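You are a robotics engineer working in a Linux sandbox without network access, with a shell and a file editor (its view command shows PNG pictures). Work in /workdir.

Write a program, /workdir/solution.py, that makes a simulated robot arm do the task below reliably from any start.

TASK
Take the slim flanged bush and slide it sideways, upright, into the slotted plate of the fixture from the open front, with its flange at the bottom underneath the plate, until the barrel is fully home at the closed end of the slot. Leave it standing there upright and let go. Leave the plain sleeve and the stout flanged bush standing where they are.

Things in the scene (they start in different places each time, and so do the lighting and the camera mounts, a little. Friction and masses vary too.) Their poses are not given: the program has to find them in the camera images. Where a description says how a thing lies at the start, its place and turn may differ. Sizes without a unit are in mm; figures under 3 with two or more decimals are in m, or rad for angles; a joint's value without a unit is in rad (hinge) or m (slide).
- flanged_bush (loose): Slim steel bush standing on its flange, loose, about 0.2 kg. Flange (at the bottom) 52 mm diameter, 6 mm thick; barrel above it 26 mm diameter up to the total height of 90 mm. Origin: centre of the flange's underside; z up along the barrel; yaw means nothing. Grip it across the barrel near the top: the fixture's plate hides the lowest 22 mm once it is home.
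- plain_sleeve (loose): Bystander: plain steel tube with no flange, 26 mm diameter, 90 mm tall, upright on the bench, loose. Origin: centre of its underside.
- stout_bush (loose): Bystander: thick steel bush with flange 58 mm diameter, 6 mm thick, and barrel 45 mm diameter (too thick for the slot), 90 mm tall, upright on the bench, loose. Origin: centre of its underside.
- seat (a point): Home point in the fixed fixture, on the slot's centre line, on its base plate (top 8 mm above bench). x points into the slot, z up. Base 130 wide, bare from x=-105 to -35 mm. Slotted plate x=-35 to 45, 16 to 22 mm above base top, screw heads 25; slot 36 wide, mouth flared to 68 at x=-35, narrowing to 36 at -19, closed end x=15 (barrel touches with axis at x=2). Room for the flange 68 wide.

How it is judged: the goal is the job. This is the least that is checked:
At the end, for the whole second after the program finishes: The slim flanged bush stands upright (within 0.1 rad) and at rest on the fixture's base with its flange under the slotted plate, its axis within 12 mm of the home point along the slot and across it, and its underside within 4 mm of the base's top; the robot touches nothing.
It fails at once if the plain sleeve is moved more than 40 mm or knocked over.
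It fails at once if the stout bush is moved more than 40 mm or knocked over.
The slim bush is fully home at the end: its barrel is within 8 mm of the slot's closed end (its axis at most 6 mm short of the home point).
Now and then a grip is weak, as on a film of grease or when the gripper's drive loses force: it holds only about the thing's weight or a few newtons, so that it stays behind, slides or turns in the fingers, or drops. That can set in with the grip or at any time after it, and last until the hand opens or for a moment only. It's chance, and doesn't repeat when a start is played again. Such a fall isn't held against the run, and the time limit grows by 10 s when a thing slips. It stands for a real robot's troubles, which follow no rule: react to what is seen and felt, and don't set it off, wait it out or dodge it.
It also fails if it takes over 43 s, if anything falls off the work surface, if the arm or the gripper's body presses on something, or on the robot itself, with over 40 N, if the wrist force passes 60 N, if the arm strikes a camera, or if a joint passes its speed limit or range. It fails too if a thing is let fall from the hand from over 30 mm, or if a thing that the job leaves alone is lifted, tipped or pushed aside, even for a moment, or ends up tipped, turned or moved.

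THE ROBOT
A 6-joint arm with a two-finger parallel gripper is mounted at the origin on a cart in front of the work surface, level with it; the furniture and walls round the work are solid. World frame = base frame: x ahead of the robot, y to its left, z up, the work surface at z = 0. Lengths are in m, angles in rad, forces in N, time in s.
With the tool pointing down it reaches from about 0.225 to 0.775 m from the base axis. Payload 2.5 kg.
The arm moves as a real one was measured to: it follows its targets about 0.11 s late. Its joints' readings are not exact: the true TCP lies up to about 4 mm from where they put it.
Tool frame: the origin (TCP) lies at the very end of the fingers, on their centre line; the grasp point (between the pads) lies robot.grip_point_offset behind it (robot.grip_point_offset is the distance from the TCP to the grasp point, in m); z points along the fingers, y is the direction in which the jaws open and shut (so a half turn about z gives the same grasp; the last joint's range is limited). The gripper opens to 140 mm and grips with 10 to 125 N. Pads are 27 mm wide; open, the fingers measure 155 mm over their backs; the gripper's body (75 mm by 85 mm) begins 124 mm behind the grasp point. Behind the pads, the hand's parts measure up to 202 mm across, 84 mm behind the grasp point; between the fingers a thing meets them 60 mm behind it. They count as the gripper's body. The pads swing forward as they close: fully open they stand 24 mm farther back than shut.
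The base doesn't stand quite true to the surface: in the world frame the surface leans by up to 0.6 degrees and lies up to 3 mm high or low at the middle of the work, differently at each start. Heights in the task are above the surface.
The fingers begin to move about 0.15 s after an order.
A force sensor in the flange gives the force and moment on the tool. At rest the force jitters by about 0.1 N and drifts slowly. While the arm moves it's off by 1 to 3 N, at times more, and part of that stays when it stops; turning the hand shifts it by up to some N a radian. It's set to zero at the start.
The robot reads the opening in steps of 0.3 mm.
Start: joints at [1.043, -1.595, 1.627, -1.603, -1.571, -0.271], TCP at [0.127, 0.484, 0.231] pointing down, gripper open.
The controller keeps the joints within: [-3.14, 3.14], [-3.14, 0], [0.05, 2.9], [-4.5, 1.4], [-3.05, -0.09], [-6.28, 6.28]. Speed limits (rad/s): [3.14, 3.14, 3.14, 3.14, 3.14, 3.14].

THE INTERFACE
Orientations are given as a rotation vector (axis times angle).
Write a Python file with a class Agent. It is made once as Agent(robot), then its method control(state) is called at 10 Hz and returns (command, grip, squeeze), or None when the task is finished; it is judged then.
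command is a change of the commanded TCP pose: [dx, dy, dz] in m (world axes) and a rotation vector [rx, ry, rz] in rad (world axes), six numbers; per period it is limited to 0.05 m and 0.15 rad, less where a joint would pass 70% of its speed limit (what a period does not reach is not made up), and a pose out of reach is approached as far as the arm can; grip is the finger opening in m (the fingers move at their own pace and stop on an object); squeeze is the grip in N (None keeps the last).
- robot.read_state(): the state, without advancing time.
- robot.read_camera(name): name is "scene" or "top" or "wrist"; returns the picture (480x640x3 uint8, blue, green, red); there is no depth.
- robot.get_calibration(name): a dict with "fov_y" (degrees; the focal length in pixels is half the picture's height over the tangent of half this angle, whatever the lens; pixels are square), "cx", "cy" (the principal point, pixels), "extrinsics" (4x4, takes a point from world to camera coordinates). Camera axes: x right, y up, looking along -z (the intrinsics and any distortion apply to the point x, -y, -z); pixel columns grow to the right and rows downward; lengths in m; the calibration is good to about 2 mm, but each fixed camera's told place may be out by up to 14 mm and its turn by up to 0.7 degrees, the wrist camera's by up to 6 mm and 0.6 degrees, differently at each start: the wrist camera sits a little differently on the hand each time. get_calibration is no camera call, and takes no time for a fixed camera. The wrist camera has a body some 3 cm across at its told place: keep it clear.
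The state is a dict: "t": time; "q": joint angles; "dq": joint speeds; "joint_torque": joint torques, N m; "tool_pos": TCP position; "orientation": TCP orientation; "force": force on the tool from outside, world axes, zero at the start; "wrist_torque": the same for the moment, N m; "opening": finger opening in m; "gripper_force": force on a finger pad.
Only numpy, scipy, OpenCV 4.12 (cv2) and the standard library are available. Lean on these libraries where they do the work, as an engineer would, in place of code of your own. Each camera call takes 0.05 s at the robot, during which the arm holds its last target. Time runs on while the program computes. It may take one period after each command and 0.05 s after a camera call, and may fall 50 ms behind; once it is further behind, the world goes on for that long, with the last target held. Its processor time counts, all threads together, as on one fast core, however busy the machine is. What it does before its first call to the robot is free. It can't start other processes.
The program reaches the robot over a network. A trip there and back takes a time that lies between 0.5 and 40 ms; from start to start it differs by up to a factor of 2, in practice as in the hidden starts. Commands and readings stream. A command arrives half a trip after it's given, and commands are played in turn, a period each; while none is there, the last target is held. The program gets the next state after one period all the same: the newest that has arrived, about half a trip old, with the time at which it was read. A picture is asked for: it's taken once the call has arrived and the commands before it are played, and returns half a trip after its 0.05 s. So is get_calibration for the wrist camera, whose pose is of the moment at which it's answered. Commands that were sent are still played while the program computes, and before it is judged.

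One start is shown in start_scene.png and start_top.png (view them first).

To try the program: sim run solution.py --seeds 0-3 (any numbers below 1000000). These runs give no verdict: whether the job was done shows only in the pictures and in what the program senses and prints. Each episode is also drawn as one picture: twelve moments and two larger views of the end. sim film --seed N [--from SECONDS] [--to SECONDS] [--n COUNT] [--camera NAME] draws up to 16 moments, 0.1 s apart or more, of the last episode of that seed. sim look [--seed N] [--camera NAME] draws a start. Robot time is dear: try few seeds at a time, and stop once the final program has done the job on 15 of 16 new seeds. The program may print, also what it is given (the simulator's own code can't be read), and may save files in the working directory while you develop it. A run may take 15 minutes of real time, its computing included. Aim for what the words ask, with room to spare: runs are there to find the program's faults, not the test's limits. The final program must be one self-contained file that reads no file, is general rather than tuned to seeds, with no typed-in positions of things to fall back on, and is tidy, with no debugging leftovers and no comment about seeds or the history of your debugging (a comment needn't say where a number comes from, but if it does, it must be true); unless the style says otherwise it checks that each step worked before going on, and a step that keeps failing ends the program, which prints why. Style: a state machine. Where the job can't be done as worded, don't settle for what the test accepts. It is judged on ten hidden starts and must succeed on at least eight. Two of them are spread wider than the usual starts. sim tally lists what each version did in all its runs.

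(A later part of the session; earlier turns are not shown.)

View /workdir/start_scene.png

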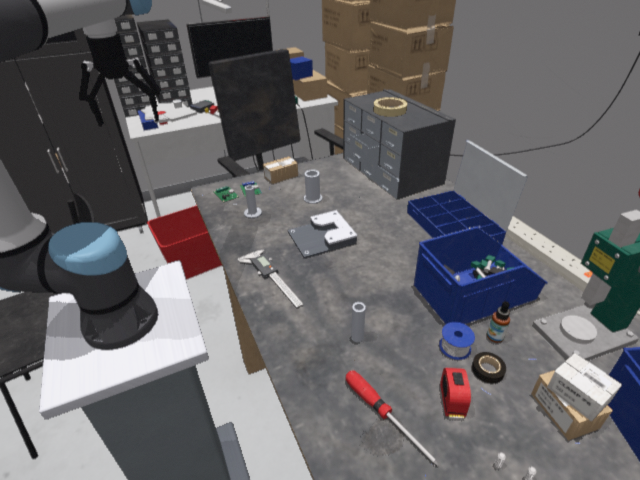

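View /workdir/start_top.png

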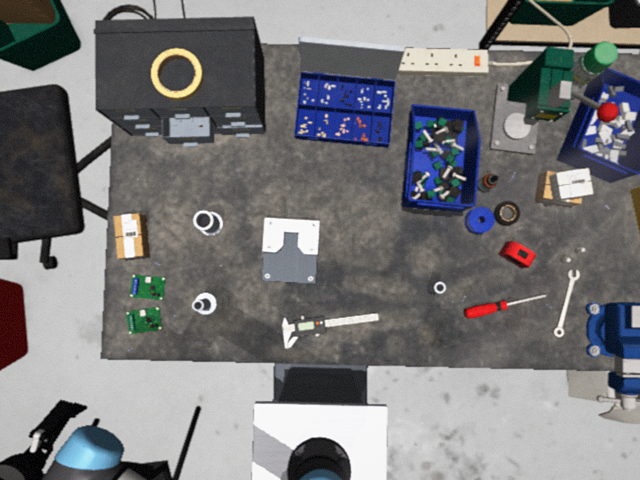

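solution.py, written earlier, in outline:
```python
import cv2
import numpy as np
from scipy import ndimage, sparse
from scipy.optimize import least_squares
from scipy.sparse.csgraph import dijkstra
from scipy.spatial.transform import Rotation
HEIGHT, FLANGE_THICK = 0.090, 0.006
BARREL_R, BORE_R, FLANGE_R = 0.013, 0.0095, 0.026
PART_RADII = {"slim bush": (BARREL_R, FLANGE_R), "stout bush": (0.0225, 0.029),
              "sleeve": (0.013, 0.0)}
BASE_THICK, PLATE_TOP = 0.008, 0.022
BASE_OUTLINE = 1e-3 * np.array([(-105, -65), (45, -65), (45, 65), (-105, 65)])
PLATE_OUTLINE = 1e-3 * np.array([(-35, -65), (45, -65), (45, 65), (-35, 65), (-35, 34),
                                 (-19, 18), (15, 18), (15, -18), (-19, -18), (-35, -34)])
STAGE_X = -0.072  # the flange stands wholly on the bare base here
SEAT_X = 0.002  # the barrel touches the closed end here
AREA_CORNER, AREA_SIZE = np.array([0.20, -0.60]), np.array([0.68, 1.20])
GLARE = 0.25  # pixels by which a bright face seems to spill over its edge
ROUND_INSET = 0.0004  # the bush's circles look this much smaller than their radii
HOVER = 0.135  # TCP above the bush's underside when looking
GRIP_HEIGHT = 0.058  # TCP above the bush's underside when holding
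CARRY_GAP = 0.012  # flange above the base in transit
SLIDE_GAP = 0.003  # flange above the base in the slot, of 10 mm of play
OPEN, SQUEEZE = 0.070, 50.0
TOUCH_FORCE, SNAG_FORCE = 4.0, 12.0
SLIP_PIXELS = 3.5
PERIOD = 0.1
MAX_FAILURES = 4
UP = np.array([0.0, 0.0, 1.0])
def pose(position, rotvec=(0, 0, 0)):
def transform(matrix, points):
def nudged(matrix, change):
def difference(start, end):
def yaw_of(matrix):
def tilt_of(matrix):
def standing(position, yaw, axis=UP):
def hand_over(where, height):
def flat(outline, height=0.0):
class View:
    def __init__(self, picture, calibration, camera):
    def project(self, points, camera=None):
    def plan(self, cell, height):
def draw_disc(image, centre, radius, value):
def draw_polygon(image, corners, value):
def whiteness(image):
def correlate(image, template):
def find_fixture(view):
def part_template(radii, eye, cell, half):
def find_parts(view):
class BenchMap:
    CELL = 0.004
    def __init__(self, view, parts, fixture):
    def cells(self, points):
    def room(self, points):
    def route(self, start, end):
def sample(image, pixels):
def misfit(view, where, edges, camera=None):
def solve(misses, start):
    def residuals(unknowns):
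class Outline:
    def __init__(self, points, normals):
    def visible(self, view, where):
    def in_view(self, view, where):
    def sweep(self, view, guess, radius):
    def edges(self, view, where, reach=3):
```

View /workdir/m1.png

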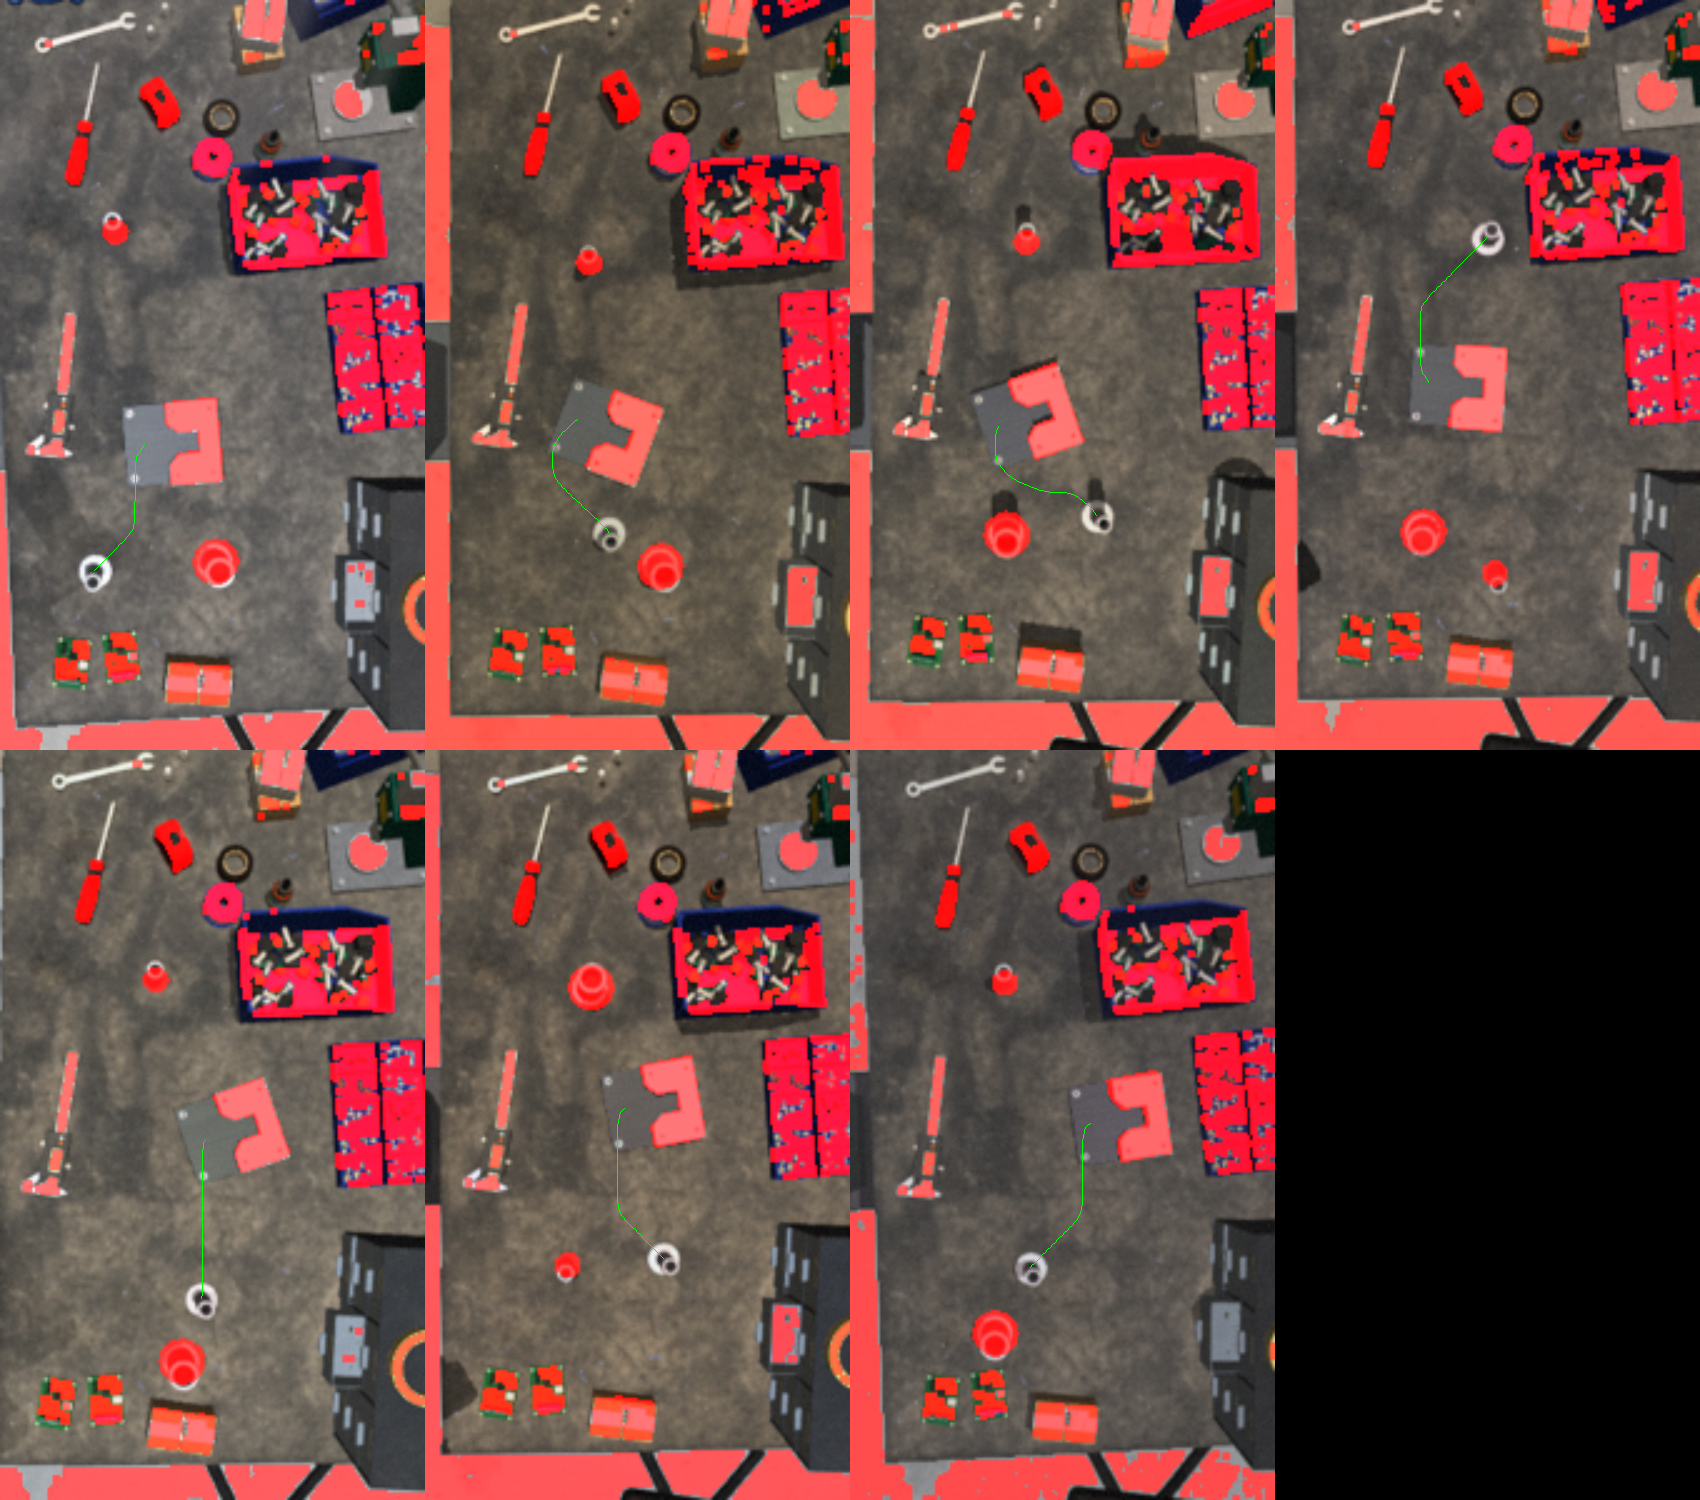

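```bash
cd /workdir; cat solution.py dbg_tail.py > dbg.py; sim run dbg.py --seeds 1; cat d/r_*.txt
```

```text
seed 1: ran (21.81 s, 0.13 s of it while the program computed)
  peaks (forces smoothed over 0.04 s; joint_speed as a share of its limit): {'wrist_N': 17.23, 'joint_speed': 0.43}
  printed:
          locate#2 [501.9 234.7  -2.9] d [-1.9 -2.1 -2.5] tilt 0.008 sup 0.91
          locate#44 [524.4  81.7   7.4] d [ 0.5  0.1 -0.2] tilt 0.001 sup 0.80
    [20.4 s] done: the bush stands -0.8 mm from the closed end and 0.1 mm off the centre line
    log 521_80 fz 7.6 yaw 21
seed 1 drawn, picture: /workdir/pics/film_4_1.png
1 run
0.02 survey  F[ 0.1 -0.4 -0.1] op 140.0 gf 0.0
0.12 measure_fixture/move [-229.2  495.9  223.2] F[ 0.3 -0.  -0.1] op 140.0 gf 0.0
0.42 measure_fixture/move [-229.1  495.7  223.2] F[-0.4  0.7 -0. ] op 84.4 gf 0.0
0.53 measure_fixture/move [-228.1  493.3  222.8] F[-0.7  1.5  0.6] op 70.2 gf 0.0
0.62 measure_fixture/move [-225.2  486.4  222. ] F[-0.2  1.7  0.1] op 69.8 gf 0.0
0.72 measure_fixture/move [-220.   474.2  220.4] F[-1.1  1.  -2. ] op 69.8 gf 0.0
0.82 measure_fixture/move [-212.6  457.1  218.3] F[-0.7  1.5 -0.3] op 69.8 gf 0.0
0.93 measure_fixture/move [-203.3  435.2  215.5] F[-1.5  1.7 -0.9] op 69.8 gf 0.0
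1.02 measure_fixture/move [-192.1  409.2  212.2] F[-1.   0.8  0.3] op 69.8 gf 0.0
1.12 measure_fixture/move [-179.5  379.6  208.5] F[-0.3  1.3 -0.4] op 69.8 gf 0.0
1.23 measure_fixture/move [-165.6  347.1  204.3] F[-1.2  1.2  0.4] op 69.8 gf 0.0
1.32 measure_fixture/move [-150.9  312.4  199.9] F[0.7 1.2 0.8] op 69.8 gf 0.0
1.43 measure_fixture/move [-135.6  276.3  195.3] F[ 2.6  2.2 -0.8] op 69.8 gf 0.0
1.52 measure_fixture/move [-120.   239.5  190.6] F[0.9 1.1 0.5] op 69.8 gf 0.0
1.62 measure_fixture/move [-104.6  203.   185.9] F[-0.2  1.8 -0.8] op 69.8 gf 0.0
1.73 measure_fixture/move [-89.6 167.3 181.4] F[-0.4  0.7 -0.1] op 69.8 gf 0.0
1.82 measure_fixture/move [-75.5 133.5 177.1] F[1.1 1.8 1.6] op 69.8 gf 0.0
1.93 measure_fixture/move [-62.4 102.2 173.1] F[2.2 1.  0.7] op 69.8 gf 0.0
2.02 measure_fixture/move [-50.8  74.1 169.5] F[ 1.2  0.8 -0.6] op 69.8 gf 0.0
2.12 measure_fixture/move [-40.7  49.9 166.4] F[0.6 1.7 0.1] op 69.8 gf 0.0
2.23 measure_fixture/move [-32.5  30.2 163.8] F[3.4 2.  0. ] op 69.8 gf 0.0
2.33 measure_fixture/move [-26.4  15.3 161.9] F[1.4 0.8 0.1] op 69.8 gf 0.0
2.42 measure_fixture/move/settle [-22.4   5.6 160.6] F[ 1.4  0.7 -0. ] op 69.8 gf 0.0
2.52 measure_fixture/move/settle [-20.6   1.2 160.1] F[ 0.8  1.5 -0. ] op 69.8 gf 0.0
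2.62 measure_fixture/move [-20.1   0.1 160. ] F[ 0.5  1.9 -0.3] op 69.8 gf 0.0
2.80 measure_fixture/move [-20.  -0. 160.] F[ 0.4  1.9 -0.2] op 69.8 gf 0.0
2.90 measure_fixture/move [-20.   -0.  159.8] F[ 0.   1.8 -0.3] op 69.8 gf 0.0
3.00 measure_fixture/move [-20.   -0.  159.1] F[-0.3  1.1  0.2] op 69.8 gf 0.0
3.10 measure_fixture/move [-20.   -0.  157.9] F[0.  1.2 0. ] op 69.8 gf 0.0
3.20 measure_fixture/move [-20.   -0.  156.3] F[ 1.4  0.8 -0.2] op 69.8 gf 0.0
3.30 measure_fixture/move [-20.   -0.  154.3] F[-0.4  0.3  0. ] op 69.8 gf 0.0
3.40 measure_fixture/move [-20.  -0. 152.] F[-0.  -0.5  0.9] op 69.8 gf 0.0
3.50 measure_fixture/move [-20.   -0.  149.5] F[-0.5  0.5 -0.9] op 69.8 gf 0.0
3.60 measure_fixture/move [-20.    0.  146.9] F[-0.6 -0.5 -1.2] op 69.8 gf 0.0
3.70 measure_fixture/move [-20.   -0.  144.3] F[-1.6 -0.6 -1.2] op 69.8 gf 0.0
3.80 measure_fixture/move [-20.   -0.  141.9] F[-1.1  0.   0. ] op 69.8 gf 0.0
3.90 measure_fixture/move [-20.    0.  139.7] F[-3.1 -0.2  0.4] op 69.8 gf 0.0
4.00 measure_fixture/move [-20.    0.  137.9] F[-3.1  0.2 -0.6] op 69.8 gf 0.0
4.10 measure_fixture/move [-20.    0.  136.5] F[-3.1  0.2 -0.8] op 69.8 gf 0.0
4.20 measure_fixture/move/settle [-20.    0.  135.5] F[-3.1 -0.8  0.1] op 69.8 gf 0.0
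4.30 measure_fixture/move/settle [-20.    0.  135.1] F[-3.4  0.1  0.2] op 69.8 gf 0.0
4.40 measure_fixture/move/settle [-20.   0. 135.] F[-3.7  0.   0.2] op 69.8 gf 0.0
4.50 inspect/move [-23.6  18.1 135.4] F[-3.5  0.1  0.3] op 69.8 gf 0.0
4.67 inspect/move [-23.4  18.5 135.4] F[-3.7 -1.2 -0.4] op 69.8 gf 0.0
4.78 inspect/move [-21.3  22.8 135.1] F[-3.1 -1.7  0.8] op 69.8 gf 0.0
4.88 inspect/move [-15.6  34.8 134.3] F[-2.5 -1.9  0.7] op 69.8 gf 0.0
4.97 inspect/move [ -6.3  54.2 133.2] F[-3.5 -1.9  0.9] op 69.8 gf 0.0
5.08 inspect/move [  5.   78.2 131.7] F[-4.  -0.4 -0.2] op 69.8 gf 0.0
5.17 inspect/move [ 16.8 103.4 130.1] F[-3.4 -0.8  0.1] op 69.8 gf 0.0
5.28 inspect/move [ 27.1 125.8 128.7] F[-2.1  0.1 -0.5] op 69.8 gf 0.0
5.38 inspect/move/settle [ 34.5 142.  127.6] F[-3.2  0.8 -1. ] op 69.8 gf 0.0
5.47 inspect/move/settle [ 38.1 149.9 127.1] F[-3.2  0.4 -0.2] op 69.8 gf 0.0
5.58 inspect/move/settle [ 39.  151.8 127. ] F[-2.9 -0.4  0. ] op 69.8 gf 0.0
      locate#2 [501.9 234.7  -2.9] d [-1.9 -2.1 -2.5] tilt 0.008 sup 0.91
5.67 grasp/move [ 39.1 152.1 127. ] F[-3.1 -0.2  0.1] op 69.8 gf 0.0
5.85 grasp/move [ 39.2 152.  126.7] F[-3.4 -0.4  0.7] op 69.8 gf 0.0
5.95 grasp/move [ 39.  151.9 123.5] F[-4.   0.3  0.7] op 69.8 gf 0.0
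6.05 grasp/move [ 38.3 151.5 115.6] F[-2.2 -0.6  1.2] op 69.8 gf 0.0
6.15 grasp/move [ 37.3 151.1 106.4] F[-3.2  0.2 -0.7] op 69.8 gf 0.0
6.25 grasp/move [ 36.7 150.9 100.8] F[-3.5  0.6  0.5] op 69.8 gf 0.0
6.35 grasp/move [ 36.7 150.8  97.3] F[-3.9 -0.4  0.1] op 69.8 gf 0.0
6.45 grasp/move [ 36.8 150.8  91.2] F[-2.6 -0.   0.5] op 69.8 gf 0.0
6.55 grasp/move [ 36.8 150.8  81.8] F[-2.6  1.2  0.9] op 69.8 gf 0.0
6.65 grasp/move [ 36.8 150.8  70.7] F[-2.9 -0.2  0.4] op 69.8 gf 0.0
6.75 grasp/move [ 36.6 150.8  60.2] F[-2.6 -0.3 -0. ] op 69.8 gf 0.0
6.85 grasp/move/settle [ 36.5 150.8  52.4] F[-3.   0.7 -1.1] op 69.8 gf 0.0
6.95 grasp/move/settle [ 36.5 150.8  48.5] F[-2.9  0.4 -0.1] op 69.8 gf 0.0
7.05 grasp/move/settle [ 36.6 150.8  47.6] F[-2.  -0.4  0. ] op 69.8 gf 0.0
7.15 grasp/set_jaws [ 36.7 150.8  47.5] F[-2.3 -0.3  0.6] op 69.8 gf 0.0
7.25 grasp/set_jaws [ 36.7 150.8  47.5] F[-2.6 -0.3  0.5] op 69.8 gf 0.0
7.35 grasp/set_jaws [ 36.7 150.8  47.5] F[-2.5 -0.6  0.3] op 66.1 gf 0.0
7.45 grasp/set_jaws [ 36.7 150.8  47.5] F[-2.1 -0.4  0.3] op 41.4 gf 0.0
7.55 grasp/set_jaws [ 36.9 150.7  47.8] F[-1.9 -0.5  2.7] op 23.4 gf 49.7
7.65 carry/guide [ 36.9 150.7  47.7] F[-2.1 -0.5  2.8] op 23.4 gf 49.7
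      watch#4 drift [0.4 0.1] sup 0.78
7.83 carry/guide [ 36.7 150.8  47.9] F[-3.1 -0.1 -2. ] op 23.4 gf 49.3
      watch#5 drift [0.3 0.2] sup 0.82
8.01 carry/guide [ 36.5 150.8  51.5] F[-2.8 -0.3 -2.3] op 23.4 gf 49.3
      watch#6 drift [0.2 0.2] sup 0.79
8.18 carry/guide [ 36.7 150.8  59. ] F[-2.4 -0.1 -2.6] op 23.4 gf 49.3
      watch#7 drift [0.2 0.2] sup 0.82
8.36 carry/move [ 36.9 150.7  66.4] F[-3.2 -1.  -2.2] op 23.4 gf 49.3
8.53 carry/move/settle [ 36.9 150.7  70.2] F[-3.4 -0.2 -1.5] op 23.4 gf 49.3
8.63 carry/move/settle [ 36.9 150.7  70.4] F[-3.5 -0.  -1.5] op 23.4 gf 49.3
8.73 carry/guide [ 36.8 150.7  70.4] F[-3.1 -0.2 -1.9] op 23.4 gf 49.3
      watch#8 drift [0.2 0.1] sup 0.78
8.83 carry/guide [ 36.4 150.5  70.4] F[-2.8  0.3 -1.3] op 23.4 gf 49.3
      watch#9 drift [0.2 0.1] sup 0.78
9.02 carry/guide [ 30.2 147.3  70.4] F[-1.7  0.6 -2.5] op 23.4 gf 49.3
      watch#10 drift [0.3 0. ] sup 0.78
9.19 carry/guide [ 18.2 141.9  70.5] F[-1.4  0.9 -0.6] op 23.4 gf 49.3
      watch#11 drift [0.3 0. ] sup 0.74
9.37 carry/guide [  5.7 136.5  70.5] F[-1.8  0.4 -1.4] op 23.4 gf 49.3
      watch#12 drift [0.2 0.1] sup 0.77
9.55 carry/guide [ -7.1 131.3  70.5] F[-1.2  1.7 -1.2] op 23.4 gf 49.3
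      watch#13 drift [0.2 0.1] sup 0.81
9.72 carry/guide [-19.8 126.6  70.5] F[-1.3  0.6 -1.5] op 23.4 gf 49.3
      watch#14 drift [0.3 0.1] sup 0.80
9.91 carry/guide [-32.8 121.7  70.5] F[-2.4  1.  -1.9] op 23.4 gf 49.3
      watch#15 drift [0.3 0.1] sup 0.74
10.08 carry/guide [-45.3 116.5  70.5] F[-0.5  0.8 -1.2] op 23.4 gf 49.3
      watch#16 drift [0.2 0.1] sup 0.78
10.26 carry/guide [-57.6 110.7  70.5] F[-1.4  0.9 -1.1] op 23.4 gf 49.3
      watch#17 drift [0.3 0.1] sup 0.77
10.44 carry/guide [-69.4 103.6  70.5] F[-2.   1.4 -0.4] op 23.4 gf 49.3
      watch#18 drift [0.3 0.1] sup 0.78
10.62 carry/guide [-78.9  94.2  70.5] F[-1.9  1.5 -2.3] op 23.4 gf 49.3
      watch#19 drift [0.2 0.1] sup 0.84
10.79 carry/guide [-85.5  82.3  70.5] F[-3.   1.9 -1.2] op 23.4 gf 49.3
      watch#20 drift [0.2 0.1] sup 0.84
10.97 carry/guide [-90.3  69.5  70.5] F[-3.3  1.9 -1. ] op 23.4 gf 49.3
      watch#21 drift [0.2 0.1] sup 0.86
11.14 carry/guide [-93.1  56.2  70.4] F[-3.7  1.2 -2.4] op 23.4 gf 49.3
      watch#22 drift [0.2 0.1] sup 0.85
11.32 carry/guide [-92.4  42.6  70.4] F[-4.   1.7 -1.9] op 23.4 gf 49.3
      watch#23 drift [0.3 0.1] sup 0.84
11.50 carry/guide [-88.5  29.7  70.4] F[-4.1  0.6 -1.9] op 23.4 gf 49.3
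      watch#24 drift [0.2 0.1] sup 0.85
11.68 carry/guide [-82.8  17.3  70.4] F[-4.6 -0.1 -2.4] op 23.4 gf 49.3
      watch#25 drift [0.2 0.2] sup 0.84
11.85 land/guide [-75.9   6.1  70.4] F[-4.1 -0.6 -0.8] op 23.4 gf 49.3
      watch#26 drift [0.2 0.1] sup 0.84
12.03 land/guide [-72.2   0.4  70.3] F[-2.4 -0.8 -1.5] op 23.4 gf 49.3
      watch#27 drift [0.2 0.1] sup 0.85
12.21 land/guide [-72.    0.   68.8] F[-3.  -0.1 -0.8] op 23.4 gf 49.3
      watch#28 drift [0.2 0.2] sup 0.86
12.38 land/feel/settle [-72.    0.1  66. ] F[-3.  -0.6 -1.3] op 23.4 gf 49.3
12.56 land/feel/settle [-72.    0.1  64.5] F[-2.9 -0.2 -0.7] op 23.4 gf 49.3
12.66 land/feel [-72.    0.   64.4] F[-3.5 -0.1 -0.5] op 23.4 gf 49.3
12.76 land/feel [-72.    0.   64.4] F[-3.5  0.2 -0.1] op 23.4 gf 49.3
12.86 land/feel [-72.    0.   63.7] F[-3.4  0.  -0.6] op 23.4 gf 49.3
12.96 land/feel [-72.    0.   62.7] F[-2.8  0.1 -0.7] op 23.4 gf 49.3
13.06 land/feel [-72.    0.   61.7] F[-3.2 -0.4 -0.8] op 23.4 gf 49.3
13.16 land/feel [-72.    0.   60.7] F[-3.5 -0.5 -1. ] op 23.4 gf 49.3
13.26 land/feel [-72.    0.   59.7] F[-3.   0.2 -1.1] op 23.4 gf 49.3
13.36 land/feel [-72.    0.   58.7] F[-2.7 -0.2 -0.8] op 23.4 gf 49.3
13.46 land/feel [-72.    0.   57.7] F[-2.6 -0.1 -0.7] op 23.4 gf 49.3
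13.56 land/feel [-72.   -0.   56.7] F[-3.5 -0.4  6.7] op 23.4 gf 49.9
13.66 land/feel/settle [-71.4  -0.2  56.7] F[-3.9  0.   9.7] op 23.4 gf 50.4
13.76 land/feel/settle [-71.9   0.   57.1] F[-3.   0.2 -1.4] op 23.4 gf 49.3
      watch#29 drift [0.3 0.1] sup 0.85
13.86 slide/guide [-72.    0.   57.5] F[-2.6  0.5 -2.2] op 23.4 gf 49.3
      watch#30 drift [0.3 0.1] sup 0.85
14.04 slide/guide [-72.1   0.1  57.8] F[-2.6  0.1 -2.1] op 23.4 gf 49.3
      watch#31 drift [0.3 0.1] sup 0.85
14.22 slide/guide [-71.5   0.1  60.4] F[-3.4 -0.3 -1.9] op 23.4 gf 49.3
      watch#32 drift [0.3 0.1] sup 0.83
14.40 slide/guide [-65.9   0.   60.5] F[-4.4 -0.4 -1.6] op 23.4 gf 49.3
      watch#33 drift [0.3 0.1] sup 0.84
14.57 slide/guide [-60.    0.   60.5] F[-3.9  0.3 -2. ] op 23.4 gf 49.3
      watch#34 drift [0.3 0.1] sup 0.85
14.75 slide/guide [-54.    0.   60.5] F[-3.3 -0.7 -2. ] op 23.4 gf 49.3
      watch#35 drift [0.3 0.1] sup 0.83
14.93 slide/guide [-47.9   0.   60.5] F[-4.6  0.1 -1.6] op 23.4 gf 49.3
      watch#36 drift [0.2 0.1] sup 0.78
15.11 slide/guide [-42.    0.   60.5] F[-4.1 -1.8 -1.5] op 23.4 gf 49.3
      watch#37 drift [0.2 0.1] sup 0.77
15.28 slide/guide [-36.    0.   60.5] F[-4.1 -0.1 -2.7] op 23.4 gf 49.3
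      watch#38 drift [0.1 0.1] sup 0.77
15.46 slide/guide [-30.    0.   60.5] F[-3.7 -1.  -1.5] op 23.4 gf 49.3
      watch#39 drift [0.2 0.1] sup 0.75
15.63 slide/guide [-24.    0.   60.6] F[-4.4 -1.  -2.5] op 23.4 gf 49.3
      watch#40 drift [0.2 0.1] sup 0.79
15.82 slide/guide [-17.9   0.   60.5] F[-4.2 -0.1 -2.7] op 23.4 gf 49.3
      watch#41 drift [0.1 0.1] sup 0.81
15.99 slide/guide [-12.    0.   60.6] F[-4.4 -0.9 -1.8] op 23.4 gf 49.3
      watch#42 drift [0.1 0.1] sup 0.77
16.17 slide/feel/settle [-6.2  0.  60.6] F[-3.5 -0.3 -1.4] op 23.4 gf 49.3
16.34 slide/feel/settle [-3.2  0.  60.5] F[-3.2 -0.3 -1.6] op 23.4 gf 49.3
16.44 slide/feel [-3.   0.  60.5] F[-3.4 -0.3 -1.7] op 23.4 gf 49.3
16.54 slide/feel [-2.9  0.  60.5] F[-3.9 -0.5 -1.3] op 23.4 gf 49.3
16.64 slide/feel [-2.2  0.  60.6] F[-3.2 -0.2 -1.3] op 23.4 gf 49.3
16.74 slide/feel [-1.3  0.  60.6] F[-3.5  0.  -1. ] op 23.4 gf 49.3
16.84 slide/feel [-0.3  0.  60.5] F[-3.6 -0.3 -1.7] op 23.4 gf 49.3
16.94 slide/feel [ 0.7  0.  60.5] F[-3.6 -0.3 -1.1] op 23.4 gf 49.3
17.04 slide/feel [ 1.7  0.  60.6] F[-3.8 -0.7 -1.5] op 23.4 gf 49.3
17.14 slide/feel [ 2.4  0.  60.4] F[-6.5 -1.3 -0.9] op 23.4 gf 49.3
17.24 slide/feel [ 3.   0.1 60.3] F[-8.9 -2.  -0.5] op 23.4 gf 49.3
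17.34 slide/feel/settle [ 3.4  0.  60.1] F[-10.1  -2.8  -0.7] op 23.4 gf 49.4
17.44 slide/feel/settle [ 2.4  0.1 60.2] F[-5.7 -1.1 -1.8] op 23.4 gf 49.2
      watch#43 drift [0.6 0.2] sup 0.76
17.54 release/settle [ 2.2  0.1 60.4] F[-4.6 -0.5 -1.5] op 23.4 gf 49.2
17.72 release/settle [ 2.1  0.1 60.4] F[-4.2 -0.4 -1.8] op 23.4 gf 49.2
17.82 release/feel/settle [ 2.1  0.1 60.4] F[-4.4 -0.6 -1.9] op 23.4 gf 49.2
17.92 release/feel/settle [ 2.1  0.1 60.4] F[-3.9 -0.3 -1.6] op 23.4 gf 49.2
18.02 release/feel [ 2.1  0.1 60.4] F[-4.3 -0.5 -1.7] op 23.4 gf 49.2
18.12 release/feel [ 2.1  0.1 60.4] F[-4.1 -0.8 -0.9] op 23.4 gf 49.2
18.22 release/feel [ 2.1  0.  59.7] F[-4.3 -1.  -0.5] op 23.4 gf 49.2
18.32 release/feel [ 2.1  0.  58.7] F[-4.3 -1.  -1.1] op 23.4 gf 49.2
18.42 release/feel [ 2.1  0.  57.7] F[-4.9 -1.1 -0.8] op 23.4 gf 49.2
18.52 release/feel [ 2.1  0.  56.7] F[-4.8 -0.8 -0.6] op 23.4 gf 49.2
18.62 release/feel [ 2.2 -0.  55.8] F[-7.7 -1.1  9. ] op 23.4 gf 50.2
18.72 release/feel/settle [ 2.3 -0.1 55.8] F[-10.8  -1.5  14.2] op 23.4 gf 50.9
18.82 release/feel/settle [ 2.1  0.  56.1] F[-4.7 -1.2 -1.9] op 23.4 gf 49.2
18.92 release/set_jaws [ 2.1  0.  56.4] F[-4.4 -1.4 -1.7] op 23.4 gf 49.2
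19.02 release/set_jaws [ 2.1  0.  56.4] F[-4.1 -1.4 -1.9] op 23.4 gf 49.2
19.12 release/set_jaws [ 2.1  0.1 56.5] F[-3.  -0.5 -0.5] op 27.5 gf 0.0
19.22 release/set_jaws [ 2.4 -0.  56.7] F[-3.  -1.   0.4] op 52.2 gf 0.0
19.32 release/set_jaws [ 2.4 -0.  56.7] F[-2.7 -0.7  0.4] op 69.8 gf 0.0
19.42 release/move [ 2.4 -0.  56.7] F[-2.9 -0.7  0.2] op 69.8 gf 0.0
19.52 release/move [ 2.4  0.  57. ] F[-3.  -0.8 -0.1] op 69.8 gf 0.0
19.62 release/move [ 2.3  0.1 60.2] F[-3.6 -0.3 -0.9] op 69.8 gf 0.0
19.72 release/move [ 2.3  0.  69.2] F[-3.9 -0.3 -1.1] op 69.8 gf 0.0
19.82 release/move [ 2.4 -0.  83.3] F[-2.2 -0.8 -0.7] op 69.8 gf 0.0
19.92 release/move [ 2.6 -0.1 99.9] F[-3.  -0.5  0.5] op 69.8 gf 0.0
20.02 release/move [  2.7  -0.1 115.7] F[-3.4 -0.1 -0.2] op 69.8 gf 0.0
20.12 inspect/move [  2.7  -0.2 127.6] F[-3.3  0.6  0.8] op 69.8 gf 0.0
20.22 inspect/move/settle [  2.7  -0.1 133.5] F[-3.5  0.2  0.7] op 69.8 gf 0.0
20.32 inspect/move/settle [  2.5  -0.1 134.9] F[-3.2 -0.3 -0.8] op 69.8 gf 0.0
      locate#44 [524.4  81.7   7.4] d [ 0.5  0.1 -0.2] tilt 0.001 sup 0.80
done: the bush stands -0.8 mm from the closed end and 0.1 mm off the centre line
20.42  [  2.4  -0.  135. ] F[-2.7 -0.  -1. ] op 69.8 gf 0.0
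```

View /workdir/pics/film_4_1.png

```bash
cd /workdir; cat > show.py <<'E'
import sys,pickle
from solution import *
D=pickle.load(open(f'd/r_{sys.argv[1]}.pkl','rb')); B=BushOutline(D['fixture']); T=[]
for i in map(int,sys.argv[2:]):
    p=D['P'][i]; v=View(p['im'],D['lens'],p['cam']); im=cv2.resize(p['im'],None,fx=1.5,fy=1.5)
    w=p['tool']@p['held'] if p['held'] is not None else p.get('seen')
    if w is not None:
        for q in B.in_view(v,w)[1]: cv2.circle(im,tuple((q*1.5).round().astype(int).tolist()),1,(0,0,255),-1)
    im=im[170:620,270:720].copy(); cv2.putText(im,f"{i} {p['t']:.1f}",(5,20),0,.7,(0,255,255),2); T.append(im)
while len(T)%4: T.append(T[0]*0)
cv2.imwrite('m1.png',np.vstack([np.hstack(T[i:i+4]) for i in range(0,len(T),4)]))
E
python3 show.py 521_80 2 3 7 20 29 38 43 44
```

View /workdir/m1.png

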